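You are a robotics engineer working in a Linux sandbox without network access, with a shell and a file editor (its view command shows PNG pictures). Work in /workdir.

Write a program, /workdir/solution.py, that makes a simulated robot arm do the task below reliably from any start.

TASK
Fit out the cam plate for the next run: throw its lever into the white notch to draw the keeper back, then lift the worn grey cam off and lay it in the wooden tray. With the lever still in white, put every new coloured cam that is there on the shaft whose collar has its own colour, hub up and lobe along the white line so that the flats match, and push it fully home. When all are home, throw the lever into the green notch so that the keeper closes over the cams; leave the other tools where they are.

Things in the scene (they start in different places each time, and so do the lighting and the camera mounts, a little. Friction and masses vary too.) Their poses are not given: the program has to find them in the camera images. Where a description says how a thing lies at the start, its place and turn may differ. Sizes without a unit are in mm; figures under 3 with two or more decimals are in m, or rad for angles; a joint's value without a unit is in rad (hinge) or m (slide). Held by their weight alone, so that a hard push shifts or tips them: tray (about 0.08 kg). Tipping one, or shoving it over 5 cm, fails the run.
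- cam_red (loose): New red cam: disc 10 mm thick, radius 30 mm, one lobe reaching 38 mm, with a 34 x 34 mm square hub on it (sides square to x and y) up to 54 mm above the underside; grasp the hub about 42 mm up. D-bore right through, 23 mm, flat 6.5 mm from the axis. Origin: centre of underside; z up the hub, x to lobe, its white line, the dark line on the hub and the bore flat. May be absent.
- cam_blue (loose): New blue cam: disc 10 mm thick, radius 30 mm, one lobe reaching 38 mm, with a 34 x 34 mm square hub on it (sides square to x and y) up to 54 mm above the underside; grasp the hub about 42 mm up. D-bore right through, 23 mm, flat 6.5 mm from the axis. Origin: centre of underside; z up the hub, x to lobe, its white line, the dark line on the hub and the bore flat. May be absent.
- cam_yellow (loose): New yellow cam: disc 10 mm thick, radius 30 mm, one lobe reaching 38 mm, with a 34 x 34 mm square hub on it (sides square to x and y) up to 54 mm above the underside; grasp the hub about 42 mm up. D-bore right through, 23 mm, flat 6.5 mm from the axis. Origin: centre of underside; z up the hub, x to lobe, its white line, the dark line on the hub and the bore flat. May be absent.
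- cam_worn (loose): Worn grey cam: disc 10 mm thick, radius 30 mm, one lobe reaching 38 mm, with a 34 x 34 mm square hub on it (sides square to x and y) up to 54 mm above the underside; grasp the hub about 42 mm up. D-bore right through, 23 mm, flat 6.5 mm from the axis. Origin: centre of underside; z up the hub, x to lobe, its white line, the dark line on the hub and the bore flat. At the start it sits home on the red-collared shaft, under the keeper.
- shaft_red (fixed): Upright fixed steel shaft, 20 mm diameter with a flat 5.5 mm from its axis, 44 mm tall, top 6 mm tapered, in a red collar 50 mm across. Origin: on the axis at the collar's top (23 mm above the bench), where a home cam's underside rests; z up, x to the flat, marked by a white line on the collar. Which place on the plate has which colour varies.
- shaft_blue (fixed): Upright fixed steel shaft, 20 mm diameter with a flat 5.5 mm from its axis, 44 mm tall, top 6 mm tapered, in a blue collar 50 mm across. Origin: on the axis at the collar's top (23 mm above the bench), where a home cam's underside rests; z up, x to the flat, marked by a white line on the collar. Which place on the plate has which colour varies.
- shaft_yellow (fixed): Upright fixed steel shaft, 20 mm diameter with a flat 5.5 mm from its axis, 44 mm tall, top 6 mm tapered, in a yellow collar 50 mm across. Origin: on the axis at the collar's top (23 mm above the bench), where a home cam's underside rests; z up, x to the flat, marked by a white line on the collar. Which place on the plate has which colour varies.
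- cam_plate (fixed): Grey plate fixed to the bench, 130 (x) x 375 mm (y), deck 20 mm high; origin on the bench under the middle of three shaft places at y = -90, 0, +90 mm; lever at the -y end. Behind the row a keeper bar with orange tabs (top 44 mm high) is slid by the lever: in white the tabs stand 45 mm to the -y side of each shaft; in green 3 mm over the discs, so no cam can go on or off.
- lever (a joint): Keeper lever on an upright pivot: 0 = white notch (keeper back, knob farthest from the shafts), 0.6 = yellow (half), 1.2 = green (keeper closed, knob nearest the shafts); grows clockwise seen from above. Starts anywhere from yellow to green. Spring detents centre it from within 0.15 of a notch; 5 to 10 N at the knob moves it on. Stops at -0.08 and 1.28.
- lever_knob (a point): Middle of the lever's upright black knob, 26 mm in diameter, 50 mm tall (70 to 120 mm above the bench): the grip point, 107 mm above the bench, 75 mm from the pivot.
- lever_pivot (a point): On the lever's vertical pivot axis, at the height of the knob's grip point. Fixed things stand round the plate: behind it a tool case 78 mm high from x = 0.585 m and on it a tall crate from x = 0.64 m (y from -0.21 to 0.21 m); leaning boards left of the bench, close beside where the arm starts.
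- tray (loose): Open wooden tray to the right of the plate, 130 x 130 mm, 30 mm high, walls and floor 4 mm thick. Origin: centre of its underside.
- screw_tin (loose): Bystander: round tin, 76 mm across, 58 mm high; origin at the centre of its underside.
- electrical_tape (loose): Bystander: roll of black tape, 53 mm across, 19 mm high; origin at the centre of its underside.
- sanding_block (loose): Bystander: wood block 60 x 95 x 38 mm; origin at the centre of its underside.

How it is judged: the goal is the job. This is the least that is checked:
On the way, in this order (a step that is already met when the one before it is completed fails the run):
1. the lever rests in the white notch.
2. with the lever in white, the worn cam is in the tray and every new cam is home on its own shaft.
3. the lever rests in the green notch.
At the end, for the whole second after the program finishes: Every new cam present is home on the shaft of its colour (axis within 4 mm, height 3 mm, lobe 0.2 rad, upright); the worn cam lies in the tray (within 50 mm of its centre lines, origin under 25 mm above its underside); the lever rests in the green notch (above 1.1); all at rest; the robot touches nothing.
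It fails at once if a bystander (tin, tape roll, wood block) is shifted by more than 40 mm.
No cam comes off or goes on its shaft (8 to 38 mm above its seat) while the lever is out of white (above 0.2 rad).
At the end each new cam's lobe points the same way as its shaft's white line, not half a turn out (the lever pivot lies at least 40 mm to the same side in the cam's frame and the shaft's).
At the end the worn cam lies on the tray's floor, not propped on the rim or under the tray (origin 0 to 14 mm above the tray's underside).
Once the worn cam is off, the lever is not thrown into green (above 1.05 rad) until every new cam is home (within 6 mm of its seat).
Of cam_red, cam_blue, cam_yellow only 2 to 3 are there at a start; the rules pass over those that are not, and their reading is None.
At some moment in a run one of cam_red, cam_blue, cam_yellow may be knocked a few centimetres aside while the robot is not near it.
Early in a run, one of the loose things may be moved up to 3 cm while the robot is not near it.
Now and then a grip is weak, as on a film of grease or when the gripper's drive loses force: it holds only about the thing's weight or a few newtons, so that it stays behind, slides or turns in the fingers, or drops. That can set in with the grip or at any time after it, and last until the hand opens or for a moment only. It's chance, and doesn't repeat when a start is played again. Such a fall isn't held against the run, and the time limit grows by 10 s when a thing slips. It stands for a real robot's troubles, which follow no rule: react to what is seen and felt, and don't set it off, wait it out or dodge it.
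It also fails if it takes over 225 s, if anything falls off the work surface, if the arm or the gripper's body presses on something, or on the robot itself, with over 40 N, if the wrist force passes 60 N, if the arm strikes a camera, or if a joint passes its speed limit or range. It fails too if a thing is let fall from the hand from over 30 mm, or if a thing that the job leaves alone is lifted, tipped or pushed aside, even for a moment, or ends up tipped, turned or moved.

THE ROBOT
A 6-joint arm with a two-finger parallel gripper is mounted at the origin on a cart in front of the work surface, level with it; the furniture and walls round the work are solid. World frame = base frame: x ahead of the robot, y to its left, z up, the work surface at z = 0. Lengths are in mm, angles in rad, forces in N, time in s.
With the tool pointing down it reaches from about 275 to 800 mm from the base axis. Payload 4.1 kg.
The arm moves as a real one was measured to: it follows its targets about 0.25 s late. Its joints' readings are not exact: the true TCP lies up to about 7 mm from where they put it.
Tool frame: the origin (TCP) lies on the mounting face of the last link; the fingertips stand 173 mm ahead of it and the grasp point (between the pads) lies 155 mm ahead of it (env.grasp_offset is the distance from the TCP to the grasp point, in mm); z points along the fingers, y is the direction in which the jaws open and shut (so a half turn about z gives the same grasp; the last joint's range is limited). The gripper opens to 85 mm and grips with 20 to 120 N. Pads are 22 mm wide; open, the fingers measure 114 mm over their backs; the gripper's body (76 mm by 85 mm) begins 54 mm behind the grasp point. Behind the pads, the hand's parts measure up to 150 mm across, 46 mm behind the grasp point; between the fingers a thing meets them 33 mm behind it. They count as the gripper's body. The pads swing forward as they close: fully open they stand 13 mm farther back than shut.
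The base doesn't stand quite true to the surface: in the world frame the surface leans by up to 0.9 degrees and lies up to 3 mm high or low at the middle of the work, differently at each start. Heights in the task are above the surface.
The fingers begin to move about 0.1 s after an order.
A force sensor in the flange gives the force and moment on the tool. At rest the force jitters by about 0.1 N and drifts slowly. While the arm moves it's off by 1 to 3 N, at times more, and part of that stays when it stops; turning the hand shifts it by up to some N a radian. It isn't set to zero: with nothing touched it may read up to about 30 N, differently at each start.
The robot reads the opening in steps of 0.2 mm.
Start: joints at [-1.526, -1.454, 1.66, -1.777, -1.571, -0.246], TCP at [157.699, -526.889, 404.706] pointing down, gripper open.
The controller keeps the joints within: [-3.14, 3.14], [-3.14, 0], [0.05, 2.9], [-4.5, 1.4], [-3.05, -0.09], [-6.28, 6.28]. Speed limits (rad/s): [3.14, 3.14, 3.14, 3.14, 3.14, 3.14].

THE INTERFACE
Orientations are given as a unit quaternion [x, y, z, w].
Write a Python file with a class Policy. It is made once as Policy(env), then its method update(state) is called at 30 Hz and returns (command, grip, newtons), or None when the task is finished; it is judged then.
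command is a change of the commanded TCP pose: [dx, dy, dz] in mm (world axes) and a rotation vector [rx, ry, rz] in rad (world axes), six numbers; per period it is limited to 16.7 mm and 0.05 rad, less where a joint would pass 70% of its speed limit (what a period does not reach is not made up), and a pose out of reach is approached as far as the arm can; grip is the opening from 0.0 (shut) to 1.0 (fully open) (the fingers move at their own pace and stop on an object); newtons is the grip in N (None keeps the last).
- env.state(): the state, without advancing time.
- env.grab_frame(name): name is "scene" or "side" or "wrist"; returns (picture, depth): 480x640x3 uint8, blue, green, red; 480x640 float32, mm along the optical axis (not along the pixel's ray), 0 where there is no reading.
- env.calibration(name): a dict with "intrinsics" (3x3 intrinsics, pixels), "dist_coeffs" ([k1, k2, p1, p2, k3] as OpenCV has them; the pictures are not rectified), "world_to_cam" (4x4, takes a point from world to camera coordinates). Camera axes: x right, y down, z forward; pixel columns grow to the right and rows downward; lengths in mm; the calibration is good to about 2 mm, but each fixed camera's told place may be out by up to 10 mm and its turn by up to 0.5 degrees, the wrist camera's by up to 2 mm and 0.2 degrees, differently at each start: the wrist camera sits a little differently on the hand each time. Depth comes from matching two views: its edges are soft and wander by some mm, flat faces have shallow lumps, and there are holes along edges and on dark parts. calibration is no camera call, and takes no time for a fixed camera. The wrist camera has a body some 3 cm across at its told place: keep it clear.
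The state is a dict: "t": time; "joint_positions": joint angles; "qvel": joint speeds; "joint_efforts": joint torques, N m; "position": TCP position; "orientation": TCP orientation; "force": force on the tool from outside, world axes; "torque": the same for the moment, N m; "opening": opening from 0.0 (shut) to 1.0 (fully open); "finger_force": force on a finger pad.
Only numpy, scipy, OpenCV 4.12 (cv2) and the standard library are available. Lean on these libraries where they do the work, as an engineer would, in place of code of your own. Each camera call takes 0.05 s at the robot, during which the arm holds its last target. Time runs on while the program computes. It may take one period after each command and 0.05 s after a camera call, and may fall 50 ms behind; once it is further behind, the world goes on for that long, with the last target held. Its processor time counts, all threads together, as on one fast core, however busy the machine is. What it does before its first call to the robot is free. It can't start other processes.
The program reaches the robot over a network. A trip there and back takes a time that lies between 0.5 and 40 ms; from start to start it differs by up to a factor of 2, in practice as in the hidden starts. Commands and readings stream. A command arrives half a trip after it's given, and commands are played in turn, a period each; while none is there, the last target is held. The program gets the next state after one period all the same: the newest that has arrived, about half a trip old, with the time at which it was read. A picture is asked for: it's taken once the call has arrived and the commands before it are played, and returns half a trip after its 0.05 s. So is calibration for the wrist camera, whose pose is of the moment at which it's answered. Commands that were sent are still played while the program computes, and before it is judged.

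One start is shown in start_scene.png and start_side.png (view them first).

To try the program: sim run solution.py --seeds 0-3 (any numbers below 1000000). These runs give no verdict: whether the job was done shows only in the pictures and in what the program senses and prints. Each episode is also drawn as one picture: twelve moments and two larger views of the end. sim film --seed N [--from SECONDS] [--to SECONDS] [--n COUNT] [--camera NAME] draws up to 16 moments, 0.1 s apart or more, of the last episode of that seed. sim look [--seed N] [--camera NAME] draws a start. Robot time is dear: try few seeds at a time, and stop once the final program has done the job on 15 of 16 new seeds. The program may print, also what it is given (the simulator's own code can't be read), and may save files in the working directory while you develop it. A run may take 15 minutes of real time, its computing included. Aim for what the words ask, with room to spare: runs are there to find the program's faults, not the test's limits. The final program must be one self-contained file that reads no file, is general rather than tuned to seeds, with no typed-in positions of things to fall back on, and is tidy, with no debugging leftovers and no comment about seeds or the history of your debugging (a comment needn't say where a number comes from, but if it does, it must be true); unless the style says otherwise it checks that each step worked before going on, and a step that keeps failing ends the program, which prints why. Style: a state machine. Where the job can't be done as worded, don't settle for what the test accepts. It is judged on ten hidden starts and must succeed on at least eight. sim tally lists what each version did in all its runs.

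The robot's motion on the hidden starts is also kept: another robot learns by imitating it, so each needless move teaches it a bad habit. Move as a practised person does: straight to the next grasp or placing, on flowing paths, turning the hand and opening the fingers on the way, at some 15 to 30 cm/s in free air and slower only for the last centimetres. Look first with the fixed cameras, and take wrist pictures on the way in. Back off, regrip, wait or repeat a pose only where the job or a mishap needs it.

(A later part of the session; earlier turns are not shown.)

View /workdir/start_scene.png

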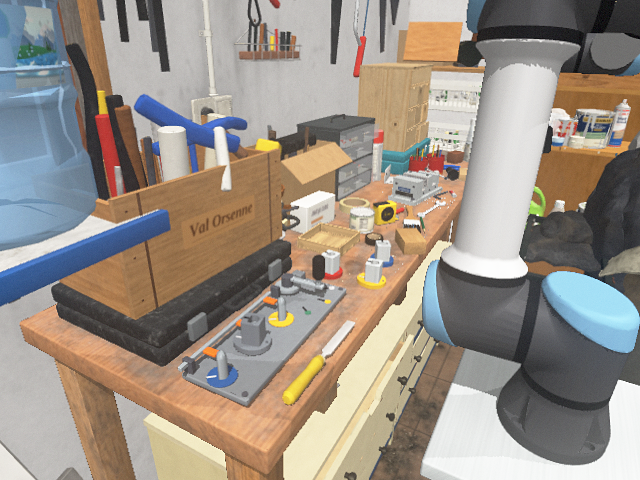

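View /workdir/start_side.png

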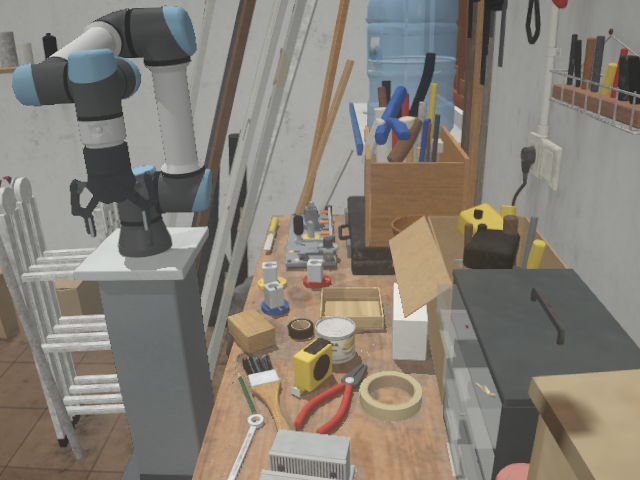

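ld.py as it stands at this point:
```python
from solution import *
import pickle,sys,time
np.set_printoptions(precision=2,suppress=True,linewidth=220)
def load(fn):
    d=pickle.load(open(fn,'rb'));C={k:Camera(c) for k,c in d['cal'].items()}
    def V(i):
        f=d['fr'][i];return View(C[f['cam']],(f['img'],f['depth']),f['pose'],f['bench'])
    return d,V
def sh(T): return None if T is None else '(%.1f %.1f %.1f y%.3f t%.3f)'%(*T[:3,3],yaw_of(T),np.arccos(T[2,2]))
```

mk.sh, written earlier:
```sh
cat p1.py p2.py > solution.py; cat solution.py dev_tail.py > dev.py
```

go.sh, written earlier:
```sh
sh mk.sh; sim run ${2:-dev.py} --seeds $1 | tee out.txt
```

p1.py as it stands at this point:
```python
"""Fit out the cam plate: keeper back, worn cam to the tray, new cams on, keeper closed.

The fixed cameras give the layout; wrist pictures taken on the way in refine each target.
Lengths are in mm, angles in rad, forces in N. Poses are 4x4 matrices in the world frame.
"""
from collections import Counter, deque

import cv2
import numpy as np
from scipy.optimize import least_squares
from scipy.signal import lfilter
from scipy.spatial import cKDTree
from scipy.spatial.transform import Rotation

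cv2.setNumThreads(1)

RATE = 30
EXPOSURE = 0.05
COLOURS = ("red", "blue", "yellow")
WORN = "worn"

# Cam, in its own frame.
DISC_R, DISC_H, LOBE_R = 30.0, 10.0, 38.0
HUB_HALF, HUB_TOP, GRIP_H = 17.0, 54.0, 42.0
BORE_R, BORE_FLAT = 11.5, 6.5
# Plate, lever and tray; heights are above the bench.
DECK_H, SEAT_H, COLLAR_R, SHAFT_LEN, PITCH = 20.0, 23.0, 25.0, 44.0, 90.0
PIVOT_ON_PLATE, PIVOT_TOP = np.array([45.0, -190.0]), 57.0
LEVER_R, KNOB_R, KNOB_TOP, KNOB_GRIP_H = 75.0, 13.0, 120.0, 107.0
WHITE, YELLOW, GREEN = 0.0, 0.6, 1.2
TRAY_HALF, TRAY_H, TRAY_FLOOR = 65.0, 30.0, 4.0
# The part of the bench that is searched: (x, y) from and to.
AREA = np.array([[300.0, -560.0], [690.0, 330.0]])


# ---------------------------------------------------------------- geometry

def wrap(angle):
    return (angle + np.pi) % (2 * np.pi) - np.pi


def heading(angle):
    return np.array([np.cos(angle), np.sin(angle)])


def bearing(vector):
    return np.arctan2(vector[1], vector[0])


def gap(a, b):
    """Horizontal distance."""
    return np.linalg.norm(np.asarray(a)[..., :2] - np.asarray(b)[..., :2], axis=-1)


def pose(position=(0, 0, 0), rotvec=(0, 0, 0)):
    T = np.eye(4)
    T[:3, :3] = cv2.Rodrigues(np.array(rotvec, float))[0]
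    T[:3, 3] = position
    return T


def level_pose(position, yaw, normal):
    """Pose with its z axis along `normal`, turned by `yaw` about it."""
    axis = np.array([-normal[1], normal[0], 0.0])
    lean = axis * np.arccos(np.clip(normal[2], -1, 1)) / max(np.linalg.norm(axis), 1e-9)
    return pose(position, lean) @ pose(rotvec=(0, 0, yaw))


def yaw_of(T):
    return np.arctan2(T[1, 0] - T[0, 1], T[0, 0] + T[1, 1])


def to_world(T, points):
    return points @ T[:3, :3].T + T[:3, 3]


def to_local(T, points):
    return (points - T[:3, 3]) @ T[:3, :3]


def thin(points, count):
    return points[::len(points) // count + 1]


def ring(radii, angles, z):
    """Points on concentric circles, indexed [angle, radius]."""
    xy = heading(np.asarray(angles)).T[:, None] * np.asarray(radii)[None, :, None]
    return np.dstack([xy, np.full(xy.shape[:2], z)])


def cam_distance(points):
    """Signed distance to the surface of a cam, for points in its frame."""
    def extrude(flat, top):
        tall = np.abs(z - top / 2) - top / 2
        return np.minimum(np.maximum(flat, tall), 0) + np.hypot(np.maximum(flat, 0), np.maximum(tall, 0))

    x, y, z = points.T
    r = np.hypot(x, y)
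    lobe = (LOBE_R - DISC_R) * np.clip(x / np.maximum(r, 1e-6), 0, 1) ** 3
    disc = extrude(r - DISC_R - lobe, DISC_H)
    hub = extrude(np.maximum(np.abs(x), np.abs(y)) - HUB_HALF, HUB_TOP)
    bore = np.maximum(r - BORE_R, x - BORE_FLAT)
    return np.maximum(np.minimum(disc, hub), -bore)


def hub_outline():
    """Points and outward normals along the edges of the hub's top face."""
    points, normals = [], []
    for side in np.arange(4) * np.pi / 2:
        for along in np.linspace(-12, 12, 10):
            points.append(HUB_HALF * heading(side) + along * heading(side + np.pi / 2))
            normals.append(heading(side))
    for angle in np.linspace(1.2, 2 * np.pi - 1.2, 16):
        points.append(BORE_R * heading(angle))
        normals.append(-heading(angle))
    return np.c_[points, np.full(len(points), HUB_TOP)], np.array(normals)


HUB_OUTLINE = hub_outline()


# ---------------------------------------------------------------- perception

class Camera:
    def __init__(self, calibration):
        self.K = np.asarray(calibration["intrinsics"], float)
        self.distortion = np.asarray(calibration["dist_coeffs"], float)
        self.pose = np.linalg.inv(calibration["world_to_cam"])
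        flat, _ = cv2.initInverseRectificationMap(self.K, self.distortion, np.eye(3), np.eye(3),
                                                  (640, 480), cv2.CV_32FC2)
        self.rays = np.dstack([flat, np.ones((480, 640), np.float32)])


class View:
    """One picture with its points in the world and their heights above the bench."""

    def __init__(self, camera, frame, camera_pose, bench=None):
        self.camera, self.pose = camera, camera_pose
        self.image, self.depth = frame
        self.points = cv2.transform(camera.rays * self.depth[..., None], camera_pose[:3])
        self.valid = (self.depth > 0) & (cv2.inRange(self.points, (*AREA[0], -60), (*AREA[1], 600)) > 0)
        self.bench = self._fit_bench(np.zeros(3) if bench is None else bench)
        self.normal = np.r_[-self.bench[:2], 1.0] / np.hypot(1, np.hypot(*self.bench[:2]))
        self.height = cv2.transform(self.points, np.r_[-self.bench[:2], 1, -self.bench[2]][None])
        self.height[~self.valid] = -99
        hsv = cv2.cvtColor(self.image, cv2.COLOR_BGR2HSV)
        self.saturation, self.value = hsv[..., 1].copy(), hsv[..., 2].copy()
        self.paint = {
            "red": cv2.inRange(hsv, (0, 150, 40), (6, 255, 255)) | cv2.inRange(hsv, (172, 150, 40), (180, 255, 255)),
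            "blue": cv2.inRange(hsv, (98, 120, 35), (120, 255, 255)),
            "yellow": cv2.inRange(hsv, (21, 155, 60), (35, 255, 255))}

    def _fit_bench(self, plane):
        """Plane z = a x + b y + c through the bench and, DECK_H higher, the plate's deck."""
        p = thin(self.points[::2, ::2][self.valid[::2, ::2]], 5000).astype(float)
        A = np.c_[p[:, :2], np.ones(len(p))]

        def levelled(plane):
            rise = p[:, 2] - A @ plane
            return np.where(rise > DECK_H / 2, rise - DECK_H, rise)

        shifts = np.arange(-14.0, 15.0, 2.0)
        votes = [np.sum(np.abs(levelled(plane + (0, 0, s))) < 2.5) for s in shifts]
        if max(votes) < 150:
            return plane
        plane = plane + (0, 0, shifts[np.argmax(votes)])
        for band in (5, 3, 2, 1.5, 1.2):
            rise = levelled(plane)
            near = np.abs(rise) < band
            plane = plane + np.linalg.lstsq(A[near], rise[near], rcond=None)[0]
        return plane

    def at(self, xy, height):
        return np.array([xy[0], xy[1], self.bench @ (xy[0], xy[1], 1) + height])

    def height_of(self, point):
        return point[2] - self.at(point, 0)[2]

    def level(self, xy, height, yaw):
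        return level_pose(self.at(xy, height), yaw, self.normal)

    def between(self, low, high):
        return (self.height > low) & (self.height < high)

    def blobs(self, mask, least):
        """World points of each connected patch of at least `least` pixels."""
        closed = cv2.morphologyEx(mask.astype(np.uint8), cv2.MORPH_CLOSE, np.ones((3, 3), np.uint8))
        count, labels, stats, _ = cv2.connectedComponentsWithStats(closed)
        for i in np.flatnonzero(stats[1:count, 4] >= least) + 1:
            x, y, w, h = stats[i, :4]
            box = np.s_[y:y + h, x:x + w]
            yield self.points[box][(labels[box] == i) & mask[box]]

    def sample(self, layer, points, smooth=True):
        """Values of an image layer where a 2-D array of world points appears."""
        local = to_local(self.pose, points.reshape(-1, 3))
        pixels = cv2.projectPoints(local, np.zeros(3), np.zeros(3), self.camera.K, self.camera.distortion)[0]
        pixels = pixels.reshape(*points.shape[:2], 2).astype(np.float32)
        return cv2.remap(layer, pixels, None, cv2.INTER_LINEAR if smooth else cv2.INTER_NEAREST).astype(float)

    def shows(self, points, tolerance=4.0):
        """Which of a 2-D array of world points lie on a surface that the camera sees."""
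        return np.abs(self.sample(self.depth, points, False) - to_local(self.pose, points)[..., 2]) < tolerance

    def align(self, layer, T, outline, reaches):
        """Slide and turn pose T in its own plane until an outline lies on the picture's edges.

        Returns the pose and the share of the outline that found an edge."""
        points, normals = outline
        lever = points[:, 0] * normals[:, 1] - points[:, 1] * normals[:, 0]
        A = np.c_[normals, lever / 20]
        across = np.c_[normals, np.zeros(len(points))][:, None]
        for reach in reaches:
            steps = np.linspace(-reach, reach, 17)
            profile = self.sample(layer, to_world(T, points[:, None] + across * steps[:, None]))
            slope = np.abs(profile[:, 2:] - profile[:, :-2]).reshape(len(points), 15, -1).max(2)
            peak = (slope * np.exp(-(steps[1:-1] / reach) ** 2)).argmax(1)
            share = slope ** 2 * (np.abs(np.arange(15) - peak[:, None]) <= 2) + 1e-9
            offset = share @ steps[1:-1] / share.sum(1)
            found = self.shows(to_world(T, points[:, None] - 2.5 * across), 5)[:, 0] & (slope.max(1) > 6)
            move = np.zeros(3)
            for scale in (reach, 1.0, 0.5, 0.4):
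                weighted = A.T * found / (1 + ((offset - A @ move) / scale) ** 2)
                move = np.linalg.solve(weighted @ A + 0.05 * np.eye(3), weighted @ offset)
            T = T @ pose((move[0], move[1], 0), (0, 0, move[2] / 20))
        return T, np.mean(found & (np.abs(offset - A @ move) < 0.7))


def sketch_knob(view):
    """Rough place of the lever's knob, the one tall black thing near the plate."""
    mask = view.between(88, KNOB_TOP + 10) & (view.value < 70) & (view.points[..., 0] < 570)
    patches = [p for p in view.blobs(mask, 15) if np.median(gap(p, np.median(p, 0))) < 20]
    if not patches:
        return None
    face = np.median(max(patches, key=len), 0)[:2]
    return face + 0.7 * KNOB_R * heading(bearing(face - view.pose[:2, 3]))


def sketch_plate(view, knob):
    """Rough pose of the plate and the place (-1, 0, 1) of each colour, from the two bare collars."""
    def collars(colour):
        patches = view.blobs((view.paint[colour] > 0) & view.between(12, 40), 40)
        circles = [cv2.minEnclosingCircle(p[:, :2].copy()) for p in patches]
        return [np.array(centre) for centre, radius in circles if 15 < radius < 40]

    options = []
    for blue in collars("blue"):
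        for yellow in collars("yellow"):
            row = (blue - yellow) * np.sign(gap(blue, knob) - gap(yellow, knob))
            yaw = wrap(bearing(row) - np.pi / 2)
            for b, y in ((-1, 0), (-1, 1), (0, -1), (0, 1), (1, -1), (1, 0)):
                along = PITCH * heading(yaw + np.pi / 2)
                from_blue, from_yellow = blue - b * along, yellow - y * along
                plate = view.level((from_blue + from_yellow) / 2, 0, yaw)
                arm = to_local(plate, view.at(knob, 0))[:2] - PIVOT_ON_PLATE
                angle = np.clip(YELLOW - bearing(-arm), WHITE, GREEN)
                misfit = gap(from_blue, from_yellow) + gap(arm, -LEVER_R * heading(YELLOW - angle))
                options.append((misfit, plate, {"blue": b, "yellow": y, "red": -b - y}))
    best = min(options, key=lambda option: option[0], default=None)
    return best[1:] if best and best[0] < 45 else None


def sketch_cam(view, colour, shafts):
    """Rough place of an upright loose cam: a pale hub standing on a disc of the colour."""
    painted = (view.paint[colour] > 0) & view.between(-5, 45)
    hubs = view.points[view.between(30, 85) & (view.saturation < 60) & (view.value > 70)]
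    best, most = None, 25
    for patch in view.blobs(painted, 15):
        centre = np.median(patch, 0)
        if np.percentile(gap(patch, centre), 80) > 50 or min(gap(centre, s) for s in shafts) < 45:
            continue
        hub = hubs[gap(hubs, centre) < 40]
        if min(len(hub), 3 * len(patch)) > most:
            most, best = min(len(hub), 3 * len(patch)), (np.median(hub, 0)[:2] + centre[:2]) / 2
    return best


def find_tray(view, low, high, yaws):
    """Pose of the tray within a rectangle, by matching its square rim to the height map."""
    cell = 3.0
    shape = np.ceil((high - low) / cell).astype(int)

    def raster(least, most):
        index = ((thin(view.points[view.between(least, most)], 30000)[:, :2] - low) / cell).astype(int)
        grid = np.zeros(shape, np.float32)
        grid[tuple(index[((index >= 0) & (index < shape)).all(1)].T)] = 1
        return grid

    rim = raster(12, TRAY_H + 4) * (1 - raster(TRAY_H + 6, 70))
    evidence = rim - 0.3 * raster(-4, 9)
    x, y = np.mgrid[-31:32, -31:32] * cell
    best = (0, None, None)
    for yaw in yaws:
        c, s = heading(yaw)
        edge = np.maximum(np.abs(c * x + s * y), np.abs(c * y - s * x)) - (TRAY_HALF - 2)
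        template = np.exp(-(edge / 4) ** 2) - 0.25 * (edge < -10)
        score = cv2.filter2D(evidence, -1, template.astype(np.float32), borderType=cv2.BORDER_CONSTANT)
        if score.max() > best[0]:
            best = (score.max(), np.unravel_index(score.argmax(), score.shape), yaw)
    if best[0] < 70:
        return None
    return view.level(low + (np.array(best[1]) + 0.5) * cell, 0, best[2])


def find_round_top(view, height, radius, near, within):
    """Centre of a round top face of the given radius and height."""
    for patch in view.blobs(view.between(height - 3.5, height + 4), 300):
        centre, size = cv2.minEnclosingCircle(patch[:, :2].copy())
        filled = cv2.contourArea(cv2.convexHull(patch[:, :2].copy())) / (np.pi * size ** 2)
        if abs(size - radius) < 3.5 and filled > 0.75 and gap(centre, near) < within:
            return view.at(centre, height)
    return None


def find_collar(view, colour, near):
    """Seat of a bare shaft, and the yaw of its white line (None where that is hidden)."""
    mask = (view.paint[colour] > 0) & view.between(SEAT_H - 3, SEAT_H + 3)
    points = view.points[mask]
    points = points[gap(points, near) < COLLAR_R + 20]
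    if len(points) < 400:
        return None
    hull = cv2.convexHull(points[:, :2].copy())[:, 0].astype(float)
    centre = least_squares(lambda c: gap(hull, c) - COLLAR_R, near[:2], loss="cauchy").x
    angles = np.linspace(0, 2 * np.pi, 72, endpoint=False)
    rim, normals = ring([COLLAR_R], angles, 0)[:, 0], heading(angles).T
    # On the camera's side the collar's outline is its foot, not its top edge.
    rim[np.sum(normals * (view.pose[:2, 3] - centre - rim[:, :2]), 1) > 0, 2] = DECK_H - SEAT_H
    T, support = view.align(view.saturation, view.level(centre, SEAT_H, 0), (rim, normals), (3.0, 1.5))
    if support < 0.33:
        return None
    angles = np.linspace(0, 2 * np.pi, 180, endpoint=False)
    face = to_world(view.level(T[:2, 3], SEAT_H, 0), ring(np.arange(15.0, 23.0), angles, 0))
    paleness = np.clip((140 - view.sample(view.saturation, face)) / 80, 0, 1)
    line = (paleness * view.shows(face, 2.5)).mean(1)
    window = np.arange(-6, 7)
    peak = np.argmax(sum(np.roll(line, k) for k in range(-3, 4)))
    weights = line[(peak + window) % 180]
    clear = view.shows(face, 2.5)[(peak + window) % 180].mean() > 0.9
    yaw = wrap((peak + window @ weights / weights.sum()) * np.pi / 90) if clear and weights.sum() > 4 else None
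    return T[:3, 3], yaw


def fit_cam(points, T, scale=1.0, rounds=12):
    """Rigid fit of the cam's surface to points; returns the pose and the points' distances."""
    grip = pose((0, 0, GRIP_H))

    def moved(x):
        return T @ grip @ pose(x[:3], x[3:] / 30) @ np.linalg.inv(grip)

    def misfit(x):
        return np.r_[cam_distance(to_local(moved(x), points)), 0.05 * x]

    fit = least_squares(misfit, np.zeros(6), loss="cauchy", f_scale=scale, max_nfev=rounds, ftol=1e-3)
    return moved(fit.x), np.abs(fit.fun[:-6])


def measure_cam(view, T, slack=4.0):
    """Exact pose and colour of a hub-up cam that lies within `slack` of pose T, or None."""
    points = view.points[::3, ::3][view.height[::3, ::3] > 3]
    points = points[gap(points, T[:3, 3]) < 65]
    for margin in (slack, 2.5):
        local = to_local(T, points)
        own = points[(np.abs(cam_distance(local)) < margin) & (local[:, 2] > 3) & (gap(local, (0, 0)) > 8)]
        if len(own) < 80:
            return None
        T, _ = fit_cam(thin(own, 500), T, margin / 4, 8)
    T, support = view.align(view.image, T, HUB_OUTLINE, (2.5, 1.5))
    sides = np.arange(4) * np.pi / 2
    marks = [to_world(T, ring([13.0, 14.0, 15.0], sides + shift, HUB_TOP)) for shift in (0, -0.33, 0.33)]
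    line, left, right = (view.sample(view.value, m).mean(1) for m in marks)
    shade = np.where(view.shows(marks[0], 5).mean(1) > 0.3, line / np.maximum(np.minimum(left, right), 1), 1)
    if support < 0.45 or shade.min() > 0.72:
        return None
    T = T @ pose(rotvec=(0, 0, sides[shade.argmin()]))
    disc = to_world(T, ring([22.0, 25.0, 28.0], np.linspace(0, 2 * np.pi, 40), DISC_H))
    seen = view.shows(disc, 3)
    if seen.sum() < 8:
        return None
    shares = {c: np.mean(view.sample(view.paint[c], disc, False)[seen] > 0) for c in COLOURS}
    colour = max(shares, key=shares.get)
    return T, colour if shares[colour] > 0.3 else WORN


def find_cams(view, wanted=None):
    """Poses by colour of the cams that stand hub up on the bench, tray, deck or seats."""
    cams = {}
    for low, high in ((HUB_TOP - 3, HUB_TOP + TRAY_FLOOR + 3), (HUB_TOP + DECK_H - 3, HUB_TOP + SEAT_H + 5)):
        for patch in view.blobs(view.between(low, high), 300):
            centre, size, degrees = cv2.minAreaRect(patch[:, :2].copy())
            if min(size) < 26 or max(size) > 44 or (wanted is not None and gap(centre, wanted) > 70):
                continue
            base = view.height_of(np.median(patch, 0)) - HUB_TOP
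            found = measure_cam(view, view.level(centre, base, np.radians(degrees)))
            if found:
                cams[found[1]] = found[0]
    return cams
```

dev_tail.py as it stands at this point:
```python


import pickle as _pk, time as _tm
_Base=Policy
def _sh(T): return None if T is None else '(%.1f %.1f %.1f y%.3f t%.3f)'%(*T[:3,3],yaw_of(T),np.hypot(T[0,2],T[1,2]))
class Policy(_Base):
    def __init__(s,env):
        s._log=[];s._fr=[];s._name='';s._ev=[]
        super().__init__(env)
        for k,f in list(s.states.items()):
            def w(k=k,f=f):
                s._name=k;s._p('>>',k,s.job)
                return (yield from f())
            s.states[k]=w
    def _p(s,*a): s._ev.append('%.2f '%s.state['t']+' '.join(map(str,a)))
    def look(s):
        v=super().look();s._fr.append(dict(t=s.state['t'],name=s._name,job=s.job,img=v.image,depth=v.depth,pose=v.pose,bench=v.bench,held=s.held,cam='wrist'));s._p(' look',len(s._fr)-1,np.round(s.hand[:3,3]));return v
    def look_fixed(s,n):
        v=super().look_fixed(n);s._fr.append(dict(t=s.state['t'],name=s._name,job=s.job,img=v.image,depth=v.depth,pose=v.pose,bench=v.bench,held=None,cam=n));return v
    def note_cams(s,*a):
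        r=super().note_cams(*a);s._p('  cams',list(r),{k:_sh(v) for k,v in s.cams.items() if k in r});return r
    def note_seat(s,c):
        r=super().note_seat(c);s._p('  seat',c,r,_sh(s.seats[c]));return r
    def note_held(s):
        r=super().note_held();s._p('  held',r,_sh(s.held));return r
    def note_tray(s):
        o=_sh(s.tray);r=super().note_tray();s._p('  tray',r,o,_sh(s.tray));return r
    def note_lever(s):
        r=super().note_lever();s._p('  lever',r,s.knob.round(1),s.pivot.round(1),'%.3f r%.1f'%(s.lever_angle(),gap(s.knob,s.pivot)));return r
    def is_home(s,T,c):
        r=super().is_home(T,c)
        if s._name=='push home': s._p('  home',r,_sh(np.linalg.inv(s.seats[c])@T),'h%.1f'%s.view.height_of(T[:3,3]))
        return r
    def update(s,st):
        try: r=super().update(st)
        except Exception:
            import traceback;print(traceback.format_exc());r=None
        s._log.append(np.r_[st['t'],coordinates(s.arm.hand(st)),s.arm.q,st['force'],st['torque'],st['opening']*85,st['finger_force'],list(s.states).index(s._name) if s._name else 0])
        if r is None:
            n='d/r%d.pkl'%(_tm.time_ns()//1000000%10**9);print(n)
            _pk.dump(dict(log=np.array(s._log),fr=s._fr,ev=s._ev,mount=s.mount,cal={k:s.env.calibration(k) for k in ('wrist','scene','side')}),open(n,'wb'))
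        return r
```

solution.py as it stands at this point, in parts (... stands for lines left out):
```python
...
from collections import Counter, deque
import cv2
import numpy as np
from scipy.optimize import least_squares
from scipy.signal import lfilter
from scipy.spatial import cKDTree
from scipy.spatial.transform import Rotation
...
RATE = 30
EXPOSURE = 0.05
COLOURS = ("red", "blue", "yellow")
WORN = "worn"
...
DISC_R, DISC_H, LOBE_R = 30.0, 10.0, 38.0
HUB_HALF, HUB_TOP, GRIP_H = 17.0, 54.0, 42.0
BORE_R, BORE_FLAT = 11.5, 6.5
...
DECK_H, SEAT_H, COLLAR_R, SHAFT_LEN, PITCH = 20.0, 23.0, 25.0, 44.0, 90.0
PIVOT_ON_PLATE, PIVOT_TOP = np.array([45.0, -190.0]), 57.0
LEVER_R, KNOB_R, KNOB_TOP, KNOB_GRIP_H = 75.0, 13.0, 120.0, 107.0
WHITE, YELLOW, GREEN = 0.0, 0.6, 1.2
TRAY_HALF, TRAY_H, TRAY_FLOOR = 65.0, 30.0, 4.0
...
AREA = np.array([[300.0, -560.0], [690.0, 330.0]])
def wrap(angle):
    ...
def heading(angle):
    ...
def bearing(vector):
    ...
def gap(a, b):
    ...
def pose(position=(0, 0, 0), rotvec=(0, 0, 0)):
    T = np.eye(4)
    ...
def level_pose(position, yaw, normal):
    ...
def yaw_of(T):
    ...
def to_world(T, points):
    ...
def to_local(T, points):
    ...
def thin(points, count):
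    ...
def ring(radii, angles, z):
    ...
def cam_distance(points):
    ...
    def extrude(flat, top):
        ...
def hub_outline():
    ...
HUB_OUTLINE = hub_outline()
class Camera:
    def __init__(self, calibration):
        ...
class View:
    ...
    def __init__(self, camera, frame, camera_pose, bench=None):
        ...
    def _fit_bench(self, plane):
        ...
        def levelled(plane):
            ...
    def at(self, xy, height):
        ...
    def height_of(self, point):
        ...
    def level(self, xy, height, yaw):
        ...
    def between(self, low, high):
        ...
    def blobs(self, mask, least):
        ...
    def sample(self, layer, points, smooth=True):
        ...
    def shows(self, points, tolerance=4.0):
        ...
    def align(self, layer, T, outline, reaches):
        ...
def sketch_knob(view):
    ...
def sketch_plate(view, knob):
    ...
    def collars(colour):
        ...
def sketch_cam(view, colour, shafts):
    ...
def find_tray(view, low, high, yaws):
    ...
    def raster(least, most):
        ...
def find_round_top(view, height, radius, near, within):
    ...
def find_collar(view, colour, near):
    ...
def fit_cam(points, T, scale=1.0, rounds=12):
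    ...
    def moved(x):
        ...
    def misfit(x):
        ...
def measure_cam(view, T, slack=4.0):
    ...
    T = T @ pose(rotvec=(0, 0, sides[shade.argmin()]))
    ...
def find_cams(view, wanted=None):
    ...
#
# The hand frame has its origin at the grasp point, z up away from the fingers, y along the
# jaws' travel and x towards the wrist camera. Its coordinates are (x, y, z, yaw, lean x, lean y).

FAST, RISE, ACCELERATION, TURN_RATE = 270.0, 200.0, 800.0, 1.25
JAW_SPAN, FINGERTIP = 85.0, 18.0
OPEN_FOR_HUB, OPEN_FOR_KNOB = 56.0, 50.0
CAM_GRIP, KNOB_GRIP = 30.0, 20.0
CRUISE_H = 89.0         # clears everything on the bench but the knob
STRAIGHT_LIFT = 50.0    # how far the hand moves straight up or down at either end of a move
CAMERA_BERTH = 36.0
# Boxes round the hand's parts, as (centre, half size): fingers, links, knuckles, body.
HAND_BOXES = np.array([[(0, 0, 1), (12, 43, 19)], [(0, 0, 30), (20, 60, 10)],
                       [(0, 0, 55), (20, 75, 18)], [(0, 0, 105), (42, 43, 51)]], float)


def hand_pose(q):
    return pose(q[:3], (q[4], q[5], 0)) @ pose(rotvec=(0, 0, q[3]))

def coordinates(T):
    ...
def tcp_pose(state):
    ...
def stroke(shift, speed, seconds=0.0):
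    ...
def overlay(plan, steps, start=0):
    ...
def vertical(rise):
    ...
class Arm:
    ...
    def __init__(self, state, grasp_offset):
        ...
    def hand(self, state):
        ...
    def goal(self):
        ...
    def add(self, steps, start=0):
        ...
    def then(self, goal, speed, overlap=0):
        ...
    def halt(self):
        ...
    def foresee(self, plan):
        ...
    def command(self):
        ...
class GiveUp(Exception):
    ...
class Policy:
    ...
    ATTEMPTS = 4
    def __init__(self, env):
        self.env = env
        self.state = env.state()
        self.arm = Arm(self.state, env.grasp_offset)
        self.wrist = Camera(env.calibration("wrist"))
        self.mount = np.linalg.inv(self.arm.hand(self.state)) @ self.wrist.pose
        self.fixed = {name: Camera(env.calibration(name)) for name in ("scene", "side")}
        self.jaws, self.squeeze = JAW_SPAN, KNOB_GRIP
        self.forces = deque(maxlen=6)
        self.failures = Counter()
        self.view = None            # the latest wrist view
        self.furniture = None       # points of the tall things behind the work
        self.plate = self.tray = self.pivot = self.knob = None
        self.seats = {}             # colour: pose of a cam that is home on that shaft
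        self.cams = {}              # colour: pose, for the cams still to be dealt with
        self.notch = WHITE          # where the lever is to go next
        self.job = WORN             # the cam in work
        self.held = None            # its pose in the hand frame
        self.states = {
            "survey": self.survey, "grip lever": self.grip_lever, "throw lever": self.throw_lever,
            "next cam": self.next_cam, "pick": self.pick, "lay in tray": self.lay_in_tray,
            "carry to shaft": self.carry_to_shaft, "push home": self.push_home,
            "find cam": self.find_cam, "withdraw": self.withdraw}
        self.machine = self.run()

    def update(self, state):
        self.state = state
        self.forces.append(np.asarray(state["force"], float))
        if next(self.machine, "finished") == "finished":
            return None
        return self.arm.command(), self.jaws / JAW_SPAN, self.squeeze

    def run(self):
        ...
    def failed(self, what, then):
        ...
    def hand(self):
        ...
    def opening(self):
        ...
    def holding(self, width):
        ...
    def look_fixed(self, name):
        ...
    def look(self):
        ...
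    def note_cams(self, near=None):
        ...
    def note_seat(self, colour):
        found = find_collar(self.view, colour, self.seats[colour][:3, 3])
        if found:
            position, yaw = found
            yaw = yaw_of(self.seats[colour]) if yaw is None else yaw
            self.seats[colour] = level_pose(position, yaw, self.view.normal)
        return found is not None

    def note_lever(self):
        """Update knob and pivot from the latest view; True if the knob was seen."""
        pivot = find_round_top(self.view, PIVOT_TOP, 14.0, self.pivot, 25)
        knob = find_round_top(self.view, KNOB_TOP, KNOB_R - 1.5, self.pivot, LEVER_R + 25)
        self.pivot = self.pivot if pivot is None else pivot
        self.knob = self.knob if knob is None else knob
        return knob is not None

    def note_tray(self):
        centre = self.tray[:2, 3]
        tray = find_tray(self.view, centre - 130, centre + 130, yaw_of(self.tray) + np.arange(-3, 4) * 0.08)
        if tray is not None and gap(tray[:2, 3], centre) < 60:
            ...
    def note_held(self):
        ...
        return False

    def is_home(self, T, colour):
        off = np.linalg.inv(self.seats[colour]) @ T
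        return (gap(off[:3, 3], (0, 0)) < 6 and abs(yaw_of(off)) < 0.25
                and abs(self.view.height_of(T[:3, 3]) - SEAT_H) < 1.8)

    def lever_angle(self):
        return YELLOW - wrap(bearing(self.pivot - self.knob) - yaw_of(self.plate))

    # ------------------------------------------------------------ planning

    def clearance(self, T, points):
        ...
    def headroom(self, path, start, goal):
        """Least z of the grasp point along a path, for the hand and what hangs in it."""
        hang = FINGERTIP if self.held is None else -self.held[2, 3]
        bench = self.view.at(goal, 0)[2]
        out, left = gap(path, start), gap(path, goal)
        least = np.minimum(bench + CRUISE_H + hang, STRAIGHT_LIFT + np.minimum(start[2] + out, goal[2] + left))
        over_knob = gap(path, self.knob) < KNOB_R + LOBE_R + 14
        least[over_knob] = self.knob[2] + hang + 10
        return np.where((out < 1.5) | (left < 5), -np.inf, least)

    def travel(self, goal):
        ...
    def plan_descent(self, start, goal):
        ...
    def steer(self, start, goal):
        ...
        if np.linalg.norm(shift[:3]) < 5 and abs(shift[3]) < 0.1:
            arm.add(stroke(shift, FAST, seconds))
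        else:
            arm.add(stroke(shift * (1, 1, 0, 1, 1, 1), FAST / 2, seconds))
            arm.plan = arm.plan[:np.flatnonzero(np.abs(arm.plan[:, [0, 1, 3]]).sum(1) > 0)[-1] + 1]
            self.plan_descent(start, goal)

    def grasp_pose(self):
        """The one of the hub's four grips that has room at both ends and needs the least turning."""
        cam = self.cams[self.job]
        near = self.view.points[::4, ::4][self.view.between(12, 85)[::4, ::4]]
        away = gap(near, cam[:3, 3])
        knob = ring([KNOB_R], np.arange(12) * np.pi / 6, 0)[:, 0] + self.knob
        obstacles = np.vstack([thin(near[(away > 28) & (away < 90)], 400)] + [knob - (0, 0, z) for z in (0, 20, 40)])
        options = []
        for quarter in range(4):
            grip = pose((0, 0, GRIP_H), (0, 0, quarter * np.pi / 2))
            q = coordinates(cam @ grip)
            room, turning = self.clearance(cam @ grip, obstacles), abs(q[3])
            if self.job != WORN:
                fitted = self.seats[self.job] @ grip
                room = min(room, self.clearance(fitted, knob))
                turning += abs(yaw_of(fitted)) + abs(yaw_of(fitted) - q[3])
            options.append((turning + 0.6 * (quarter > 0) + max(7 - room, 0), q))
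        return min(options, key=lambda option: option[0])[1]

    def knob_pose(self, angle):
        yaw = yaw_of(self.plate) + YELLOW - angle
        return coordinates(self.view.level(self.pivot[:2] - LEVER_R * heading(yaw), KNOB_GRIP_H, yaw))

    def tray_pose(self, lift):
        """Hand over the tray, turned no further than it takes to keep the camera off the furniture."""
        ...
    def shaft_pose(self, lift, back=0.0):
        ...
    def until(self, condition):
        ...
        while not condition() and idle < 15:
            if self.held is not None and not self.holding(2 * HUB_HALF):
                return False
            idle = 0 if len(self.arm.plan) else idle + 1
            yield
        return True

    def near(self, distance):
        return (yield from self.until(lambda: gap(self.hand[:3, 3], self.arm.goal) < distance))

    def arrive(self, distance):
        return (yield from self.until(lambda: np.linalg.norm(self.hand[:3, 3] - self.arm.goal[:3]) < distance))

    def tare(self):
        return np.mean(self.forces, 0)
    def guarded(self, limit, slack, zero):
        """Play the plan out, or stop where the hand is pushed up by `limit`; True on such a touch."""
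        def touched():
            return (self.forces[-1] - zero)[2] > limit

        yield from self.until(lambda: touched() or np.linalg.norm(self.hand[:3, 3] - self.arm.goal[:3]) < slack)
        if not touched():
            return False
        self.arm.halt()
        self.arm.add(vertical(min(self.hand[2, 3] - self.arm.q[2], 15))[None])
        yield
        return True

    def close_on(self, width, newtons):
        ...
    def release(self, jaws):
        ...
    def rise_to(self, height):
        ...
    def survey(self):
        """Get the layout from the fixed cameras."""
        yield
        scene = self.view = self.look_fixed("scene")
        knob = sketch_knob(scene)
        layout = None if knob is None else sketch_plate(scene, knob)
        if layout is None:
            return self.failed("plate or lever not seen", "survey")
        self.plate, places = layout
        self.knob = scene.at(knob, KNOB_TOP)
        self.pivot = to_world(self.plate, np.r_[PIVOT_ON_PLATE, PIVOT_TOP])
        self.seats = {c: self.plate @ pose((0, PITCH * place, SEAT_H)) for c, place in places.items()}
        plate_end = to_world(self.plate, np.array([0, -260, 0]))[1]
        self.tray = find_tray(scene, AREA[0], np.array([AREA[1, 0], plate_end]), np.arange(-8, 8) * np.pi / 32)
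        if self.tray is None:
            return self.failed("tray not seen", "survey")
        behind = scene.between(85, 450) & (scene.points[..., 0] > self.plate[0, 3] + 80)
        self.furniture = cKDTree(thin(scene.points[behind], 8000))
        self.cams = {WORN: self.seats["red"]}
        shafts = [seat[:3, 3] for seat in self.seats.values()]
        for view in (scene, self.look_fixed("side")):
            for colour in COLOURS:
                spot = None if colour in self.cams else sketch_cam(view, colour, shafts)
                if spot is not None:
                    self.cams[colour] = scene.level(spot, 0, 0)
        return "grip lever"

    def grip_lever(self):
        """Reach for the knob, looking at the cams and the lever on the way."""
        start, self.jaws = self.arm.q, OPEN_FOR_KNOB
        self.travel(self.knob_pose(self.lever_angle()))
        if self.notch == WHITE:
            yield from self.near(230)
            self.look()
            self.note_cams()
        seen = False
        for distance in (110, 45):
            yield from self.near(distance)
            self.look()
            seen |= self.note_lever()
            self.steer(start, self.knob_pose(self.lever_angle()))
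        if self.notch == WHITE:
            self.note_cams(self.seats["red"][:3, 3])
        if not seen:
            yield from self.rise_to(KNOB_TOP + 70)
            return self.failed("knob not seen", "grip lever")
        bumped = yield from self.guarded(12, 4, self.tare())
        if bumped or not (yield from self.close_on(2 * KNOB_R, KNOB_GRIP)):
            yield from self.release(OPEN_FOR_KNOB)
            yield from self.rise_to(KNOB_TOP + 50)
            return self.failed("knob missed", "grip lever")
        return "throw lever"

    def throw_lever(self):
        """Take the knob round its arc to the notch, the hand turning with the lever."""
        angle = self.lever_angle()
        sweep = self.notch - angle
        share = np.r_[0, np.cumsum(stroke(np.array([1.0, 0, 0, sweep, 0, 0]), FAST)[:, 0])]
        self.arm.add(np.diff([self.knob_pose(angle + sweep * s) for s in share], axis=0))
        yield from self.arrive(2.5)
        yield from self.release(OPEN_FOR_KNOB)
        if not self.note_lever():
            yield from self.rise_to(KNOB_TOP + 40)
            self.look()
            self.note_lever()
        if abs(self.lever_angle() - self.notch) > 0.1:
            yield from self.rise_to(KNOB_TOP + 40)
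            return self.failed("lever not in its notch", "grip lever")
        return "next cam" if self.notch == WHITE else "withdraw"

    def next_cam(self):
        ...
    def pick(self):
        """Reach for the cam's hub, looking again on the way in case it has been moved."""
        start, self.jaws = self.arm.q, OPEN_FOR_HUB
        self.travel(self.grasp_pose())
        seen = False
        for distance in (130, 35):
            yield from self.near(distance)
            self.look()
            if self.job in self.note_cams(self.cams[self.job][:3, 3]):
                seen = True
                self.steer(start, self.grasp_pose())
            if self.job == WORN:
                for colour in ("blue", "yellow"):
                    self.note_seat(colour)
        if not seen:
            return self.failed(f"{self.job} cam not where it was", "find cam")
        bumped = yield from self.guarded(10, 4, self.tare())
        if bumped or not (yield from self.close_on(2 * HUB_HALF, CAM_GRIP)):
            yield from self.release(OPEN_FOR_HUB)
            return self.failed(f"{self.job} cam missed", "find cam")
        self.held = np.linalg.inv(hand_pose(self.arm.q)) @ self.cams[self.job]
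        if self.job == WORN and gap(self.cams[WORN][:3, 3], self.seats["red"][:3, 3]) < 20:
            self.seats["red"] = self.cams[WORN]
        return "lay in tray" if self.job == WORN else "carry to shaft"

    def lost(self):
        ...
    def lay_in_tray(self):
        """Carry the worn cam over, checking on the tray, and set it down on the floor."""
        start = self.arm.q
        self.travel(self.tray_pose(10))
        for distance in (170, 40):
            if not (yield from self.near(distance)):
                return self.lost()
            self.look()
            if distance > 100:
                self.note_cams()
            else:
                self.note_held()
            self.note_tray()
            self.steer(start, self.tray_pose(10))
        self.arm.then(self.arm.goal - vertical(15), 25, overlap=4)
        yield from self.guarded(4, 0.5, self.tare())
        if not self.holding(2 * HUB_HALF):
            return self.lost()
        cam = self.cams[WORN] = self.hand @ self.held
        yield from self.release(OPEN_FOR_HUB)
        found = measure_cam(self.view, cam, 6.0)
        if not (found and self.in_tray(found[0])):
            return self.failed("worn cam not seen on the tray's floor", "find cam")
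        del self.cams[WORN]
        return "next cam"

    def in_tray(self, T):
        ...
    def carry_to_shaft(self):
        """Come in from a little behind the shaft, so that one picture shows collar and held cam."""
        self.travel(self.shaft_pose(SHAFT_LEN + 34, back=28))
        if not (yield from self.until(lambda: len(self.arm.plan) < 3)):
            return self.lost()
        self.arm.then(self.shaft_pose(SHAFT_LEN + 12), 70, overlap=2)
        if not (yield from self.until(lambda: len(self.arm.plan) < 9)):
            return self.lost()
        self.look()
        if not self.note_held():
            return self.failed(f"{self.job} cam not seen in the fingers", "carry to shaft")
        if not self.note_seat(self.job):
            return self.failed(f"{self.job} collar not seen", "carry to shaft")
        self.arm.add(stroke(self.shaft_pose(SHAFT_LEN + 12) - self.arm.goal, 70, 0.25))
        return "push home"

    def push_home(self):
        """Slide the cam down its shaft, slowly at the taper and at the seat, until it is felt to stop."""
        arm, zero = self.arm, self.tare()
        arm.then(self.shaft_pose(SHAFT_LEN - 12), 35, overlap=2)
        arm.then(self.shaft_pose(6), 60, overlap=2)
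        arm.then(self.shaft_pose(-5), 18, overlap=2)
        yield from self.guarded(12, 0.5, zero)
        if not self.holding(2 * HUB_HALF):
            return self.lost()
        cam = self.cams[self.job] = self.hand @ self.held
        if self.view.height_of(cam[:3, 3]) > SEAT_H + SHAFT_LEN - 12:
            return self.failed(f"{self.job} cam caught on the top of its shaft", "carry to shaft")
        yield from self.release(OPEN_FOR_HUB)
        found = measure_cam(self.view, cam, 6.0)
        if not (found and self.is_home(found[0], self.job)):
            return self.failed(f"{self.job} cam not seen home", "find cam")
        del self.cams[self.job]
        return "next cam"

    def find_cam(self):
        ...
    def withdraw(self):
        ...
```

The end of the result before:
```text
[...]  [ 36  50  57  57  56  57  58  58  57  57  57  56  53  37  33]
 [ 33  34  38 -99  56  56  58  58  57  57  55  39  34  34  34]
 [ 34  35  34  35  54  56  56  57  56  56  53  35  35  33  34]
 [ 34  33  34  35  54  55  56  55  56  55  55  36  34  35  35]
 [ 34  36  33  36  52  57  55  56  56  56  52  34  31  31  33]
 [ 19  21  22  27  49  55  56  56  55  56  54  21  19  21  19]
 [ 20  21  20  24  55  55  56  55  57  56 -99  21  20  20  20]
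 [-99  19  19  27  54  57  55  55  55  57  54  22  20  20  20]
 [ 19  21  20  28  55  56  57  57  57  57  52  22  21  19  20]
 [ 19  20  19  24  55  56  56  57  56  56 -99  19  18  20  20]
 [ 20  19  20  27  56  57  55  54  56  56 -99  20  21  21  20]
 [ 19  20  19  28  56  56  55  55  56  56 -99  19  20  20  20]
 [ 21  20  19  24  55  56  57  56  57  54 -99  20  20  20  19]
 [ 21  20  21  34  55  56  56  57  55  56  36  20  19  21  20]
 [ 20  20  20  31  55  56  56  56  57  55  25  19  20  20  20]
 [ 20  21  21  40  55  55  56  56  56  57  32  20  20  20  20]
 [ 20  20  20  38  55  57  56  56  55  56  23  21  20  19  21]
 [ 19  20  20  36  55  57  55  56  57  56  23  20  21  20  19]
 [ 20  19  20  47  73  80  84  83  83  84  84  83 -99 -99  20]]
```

```bash
cd /workdir; cat > ed.py <<'E'
def rep(s,a,b):
    assert s.count(a)==1,(s.count(a),a)
    return s.replace(a,b)
def cut(s,a,b,new):
    i=s.index(a);j=s.index(b,i+1);return s[:i]+new+s[j:]
E
python3 - <<'E'
from ed import *
s=open('p1.py').read()
s=rep(s,"PIVOT_ON_PLATE, PIVOT_TOP = np.array([45.0, -190.0]), 57.0","PIVOT_ON_PLATE, PIVOT_TOP, PIVOT_R = np.array([45.0, -190.0]), 57.0, 14.0")
s=cut(s,"def find_round_top","def find_collar",'''def find_lever(view, near, yaw):
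    """Top of the lever's pivot and the lever's angle, from its round cap and its arm, or None."""
    points = view.points[view.between(PIVOT_TOP - 5, PIVOT_TOP + 4)]
    points = points[gap(points, near) < 80]
    grid = np.zeros((161, 161), np.uint8)
    grid[tuple((points[:, :2] - near[:2] + 80.5).astype(int).T)] = 1
    inset = cv2.distanceTransform(cv2.morphologyEx(grid, cv2.MORPH_CLOSE, np.ones((3, 3))), cv2.DIST_L2, 5)
    inset = inset[50:111, 50:111]
    if abs(inset.max() - PIVOT_R) > 3.5:
        return None
    centre = near[:2] + np.argwhere(inset > inset.max() - 1).mean(0) - 30
    angles = np.linspace(0, 2 * np.pi, 48, endpoint=False)
    cap = ring([PIVOT_R], angles, 0)[:, 0], heading(angles).T
    pivot = view.align(view.image, view.level(centre, PIVOT_TOP, 0), cap, (2.0, 1.5))[0][:3, 3]
    arm = points[np.abs(gap(points, pivot) - 40) < 15]
    turns = wrap(bearing((pivot - arm).T) - yaw)
    turns = turns[np.abs(turns) < 1.0]
    if len(turns) < 150:
        return None
    return pivot, YELLOW - turns[np.abs(turns - np.median(turns)) < 0.3].mean()


''')
s=rep(s,'''    def blobs(self''','''    def solid(self, low, high):
        """Points between two heights, without the stray ones along the edges of things."""
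        step = cv2.morphologyEx(cv2.medianBlur(self.depth, 3), cv2.MORPH_GRADIENT, np.ones((3, 3), np.uint8))
        return self.points[self.between(low, high) & (step < 5)]

    def blobs(self''')
open('p1.py','w').write(s)

s=open('p2.py').read()
s=rep(s,'self.forces.append(np.asarray(state["force"], float))','self.forces.append(state["force"] @ self.hand[:3, :3])')
s=rep(s,"self.forces = deque(maxlen=6)","self.forces = deque(maxlen=6)   # in the hand frame, where the sensor's offset stays put")
s=rep(s,"self.plate = self.tray = self.pivot = self.knob = None","self.plate = self.tray = self.pivot = None\n        self.lever = None           # the lever's angle")
s=rep(s,"CAM_GRIP, KNOB_GRIP = 30.0, 20.0","CAM_GRIP, KNOB_GRIP = 28.0, 20.0")
s=cut(s,"    def note_lever","    def note_tray",'''    def note_lever(self):
        found = find_lever(self.view, self.pivot, yaw_of(self.plate))
        if found:
            self.pivot, self.lever = found
        return found is not None

''')
s=cut(s,"    def lever_angle","    # ------",'''    @property
    def knob(self):
        """Middle of the knob's top."""
        return self.knob_pose(self.lever)[:3] + (0, 0, KNOB_TOP - KNOB_GRIP_H)

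    def in_sight(self, T):
        """Whether the wrist camera would now see the hub of a cam at T, beyond or between the fingers."""
        x, y, z = to_local(self.hand @ self.mount, to_world(T, np.array([0, 0, HUB_TOP])))
        right, down, size = x / z, y / z, 26 / z
        beyond = abs(right) < 0.75 - size and -0.57 + size < down < 0.17 - size
        return beyond or (abs(right - 0.12) < 0.22 - size and -0.3 < down < 0.42 - size)

''')
s=s.replace("self.lever_angle()","self.lever")
s=rep(s,"        self.knob = scene.at(knob, KNOB_TOP)\n","")
s=rep(s,"PIVOT_TOP])\n","PIVOT_TOP])\n        self.lever = YELLOW - wrap(bearing(self.pivot[:2] - knob) - yaw_of(self.plate))\n")
s=cut(s,"    def grasp_pose","    def knob_pose",'''    def grasp_pose(self, heading_for=None):
        """The one of the hub's four grips that has room at both ends and needs the least turning."""
        cam = self.cams[self.job]
        near = self.view.solid(self.view.height_of(cam[:3, 3]) + GRIP_H - FINGERTIP + 1, 85)
        away = gap(near, cam[:3, 3])
        side = np.linspace(-TRAY_HALF, TRAY_HALF, 20)
        rim = [(a, b, TRAY_H) for edge in side[[0, -1]] for along in side for a, b in ((edge, along), (along, edge))]
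        knob = np.vstack([ring([KNOB_R], np.arange(12) * np.pi / 6, -z)[:, 0] for z in (0, 20, 40)]) + self.knob
        obstacles = np.vstack([thin(near[(away > 30) & (away < 90)], 400), to_world(self.tray, np.array(rim)), knob])
        options = []
        for quarter in range(4):
            grip = pose((0, 0, GRIP_H), (0, 0, quarter * np.pi / 2))
            q = coordinates(cam @ grip)
            room, turning = self.clearance(cam @ grip, obstacles), abs(q[3])
            if heading_for is not None:
                turning += abs(q[3] - heading_for)
            if self.job != WORN:
                fitted = self.seats[self.job] @ grip
                room = min(room, self.clearance(fitted, knob))
                turning += abs(yaw_of(fitted)) + abs(yaw_of(fitted) - q[3])
            options.append((turning + 0.6 * (quarter > 0) + 2 * max(5 - room, 0), q))
        return min(options, key=lambda option: option[0])[1]

''')
s=rep(s,"        over_knob = gap(path, self.knob) < KNOB_R + LOBE_R + 14\n        least[over_knob] = self.knob[2] + hang + 10\n","        knob = self.knob\n        least[gap(path, knob) < KNOB_R + LOBE_R + 14] = knob[2] + hang + 10\n")
s=rep(s,'''        self.arm.add(vertical(min(self.hand[2, 3] - self.arm.q[2], 15))[None])
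        yield
        return True
''','''        self.arm.add(vertical(min(self.hand[2, 3] - self.arm.q[2] + 0.5, 15))[None])
        yield
        return True

    def set_down(self, limit, zero):
        """Play out a move that ends on a surface, feeling a little further if it is not met."""
        if not (yield from self.guarded(limit, 0.5, zero)) and self.holding(2 * HUB_HALF):
            self.arm.then(self.arm.goal - vertical(5), 12)
            yield from self.guarded(limit, 1.0, zero)
''')
s=rep(s,'''        self.arm.then(self.arm.goal - vertical(15), 25, overlap=4)
        yield from self.guarded(4, 0.5, self.tare())
''','''        self.arm.then(self.arm.goal - vertical(11), 40, overlap=4)
        yield from self.set_down(3.5, self.tare())
''')
s=rep(s,'''        arm.then(self.shaft_pose(SHAFT_LEN - 12), 35, overlap=2)
        arm.then(self.shaft_pose(6), 60, overlap=2)
        arm.then(self.shaft_pose(-5), 18, overlap=2)
        yield from self.guarded(12, 0.5, zero)
''','''        arm.then(self.shaft_pose(SHAFT_LEN - 11), 28, overlap=2)
        arm.then(self.shaft_pose(4), 70, overlap=2)
        arm.then(self.shaft_pose(-1.5), 22, overlap=2)
        yield from self.set_down(8, zero)
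''')
s=s.replace("SHAFT_LEN + 12)","SHAFT_LEN + 8)").replace("SHAFT_LEN + 34","SHAFT_LEN + 30")
s=rep(s,'''        if bumped or not (yield from self.close_on(2 * KNOB_R, KNOB_GRIP)):''','''        self.zero = self.tare()
        if bumped or not (yield from self.close_on(2 * KNOB_R, KNOB_GRIP)):''')
s=rep(s,"        self.failures = Counter()\n","        self.zero = None                # their mean just before the knob is gripped\n        self.failures = Counter()\n")
s=cut(s,"        angle = self.lever\n        sweep",'        return "next cam" if','''        sweep = self.notch - self.lever
        share = np.r_[0, np.cumsum(stroke(np.array([1.0, 0, 0, sweep, 0, 0]), FAST)[:, 0])]
        self.arm.add(np.diff([self.knob_pose(self.lever + sweep * s) for s in share], axis=0))
        for _ in range(len(self.arm.plan)):
            # Give way along the lever and vertically, where pushing does nothing but strain.
            strain = np.clip(self.forces[-1] - self.zero, -25, 25) * (1, 0, 1)
            self.arm.add(np.r_[self.hand[:3, :3] @ strain * GIVE, 0, 0, 0][None])
            yield
        yield from self.arrive(2.5)
        yield from self.release(OPEN_FOR_KNOB)
        if not self.note_lever() or abs(self.lever - self.notch) > 0.1:
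            yield from self.rise_to(KNOB_TOP + 35)
            self.look()
            if not self.note_lever() or abs(self.lever - self.notch) > 0.1:
                return self.failed("lever not in its notch", "grip lever")
''')
s=rep(s,"CAMERA_BERTH = 36.0\n","CAMERA_BERTH = 36.0\nGIVE = 0.007            # mm a period for each N of unwanted force\n")
s=rep(s,'"knob not seen"','"lever not seen"')
s=cut(s,"        seen = False\n        for distance in (130","        if not seen:",'''        seen, within = False, 150
        while within > 0:
            yield from self.until(lambda: self.to_go() < 12 or (self.to_go() < within and self.in_sight(self.cams[self.job])))
            distance = self.to_go()
            self.look()
            if self.job in self.note_cams(self.cams[self.job][:3, 3]):
                seen = True
                self.steer(start, self.grasp_pose(self.arm.goal[3]))
            if self.job == WORN:
                for colour in ("blue", "yellow"):
                    self.note_seat(colour)
            within = 0 if distance < (70 if seen else 15) else 0.4 * distance
''')
s=rep(s,'''    def near(self, distance):
        return (yield from self.until(lambda: gap(self.hand[:3, 3], self.arm.goal) < distance))
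''','''    def to_go(self):
        return gap(self.hand[:3, 3], self.arm.goal)

    def near(self, distance):
        return (yield from self.until(lambda: self.to_go() < distance))
''')
s=rep(s,"self.travel(self.tray_pose(10))","self.travel(self.tray_pose(10))")
open('p2.py','w').write(s)
s=open('dev_tail.py').read()
s=s.replace("'%.3f r%.1f'%(s.lever_angle(),gap(s.knob,s.pivot))","'%.3f'%s.lever")
open('dev_tail.py','w').write(s)
E
sh mk.sh; python3 - <<'E'
from ld import *
d,V=load('d/r218876184.pkl')
for i in (2,3,4,5,6,19,20,21,22): print(i,find_lever(V(i),np.array([505.1,-102,60]),-.099))
E
sh go.sh 1-4
```

```text
2 (array([ 505.52, -102.51,   63.32]), np.float64(1.170196597791))
3 (array([ 508.58, -100.26,   63.99]), np.float64(1.1466510970066155))
4 (array([ 509.6 , -104.02,   64.59]), np.float64(1.2181439598569357))
5 (array([ 509.87, -103.04,   64.27]), np.float64(0.012251102021552995))
6 (array([ 511.31, -103.84,   65.12]), np.float64(0.0658481553244955))
19 (array([ 511.43, -100.3 ,   65.22]), np.float64(-0.02508217254465661))
20 (array([ 511.1 , -101.56,   64.61]), np.float64(-0.011246501001285658))
21 (array([ 508.62, -101.89,   65.15]), np.float64(1.2216285403113671))
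22 (array([ 508.7 , -102.56,   65.05]), np.float64(1.235040138517617))
seed 1: ran (42.56 s, 0.41 s of it while the program computed)
  peaks (forces smoothed over 0.04 s; joint_speed as a share of its limit): {'wrist_N': 17.15, 'joint_speed': 0.49}
  printed:
    Done: the cams are home and the keeper is closed.
    d/r219187908.pkl
seed 2: ran (34.56 s, 0.18 s of it while the program computed)
  peaks (forces smoothed over 0.04 s; joint_speed as a share of its limit): {'wrist_N': 26.51, 'joint_speed': 0.54}
  printed:
    Done: the cams are home and the keeper is closed.
    d/r219178913.pkl
seed 3: ran (43.69 s, 0.37 s of it while the program computed)
  peaks (forces smoothed over 0.04 s; joint_speed as a share of its limit): {'wrist_N': 21.6, 'joint_speed': 0.49}
  printed:
    Done: the cams are home and the keeper is closed.
    d/r219183194.pkl
seed 4: ran (44.18 s, 0.12 s of it while the program computed)
  peaks (forces smoothed over 0.04 s; joint_speed as a share of its limit): {'wrist_N': 23.57, 'joint_speed': 0.5}
  printed:
    Done: the cams are home and the keeper is closed.
    d/r219201362.pkl
seed 1 drawn, picture: /workdir/pics/film_14_1.png
seed 2 drawn, picture: /workdir/pics/film_14_2.png
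seed 3 drawn, picture: /workdir/pics/film_14_3.png
seed 4 drawn, picture: /workdir/pics/film_14_4.png
4 run
```

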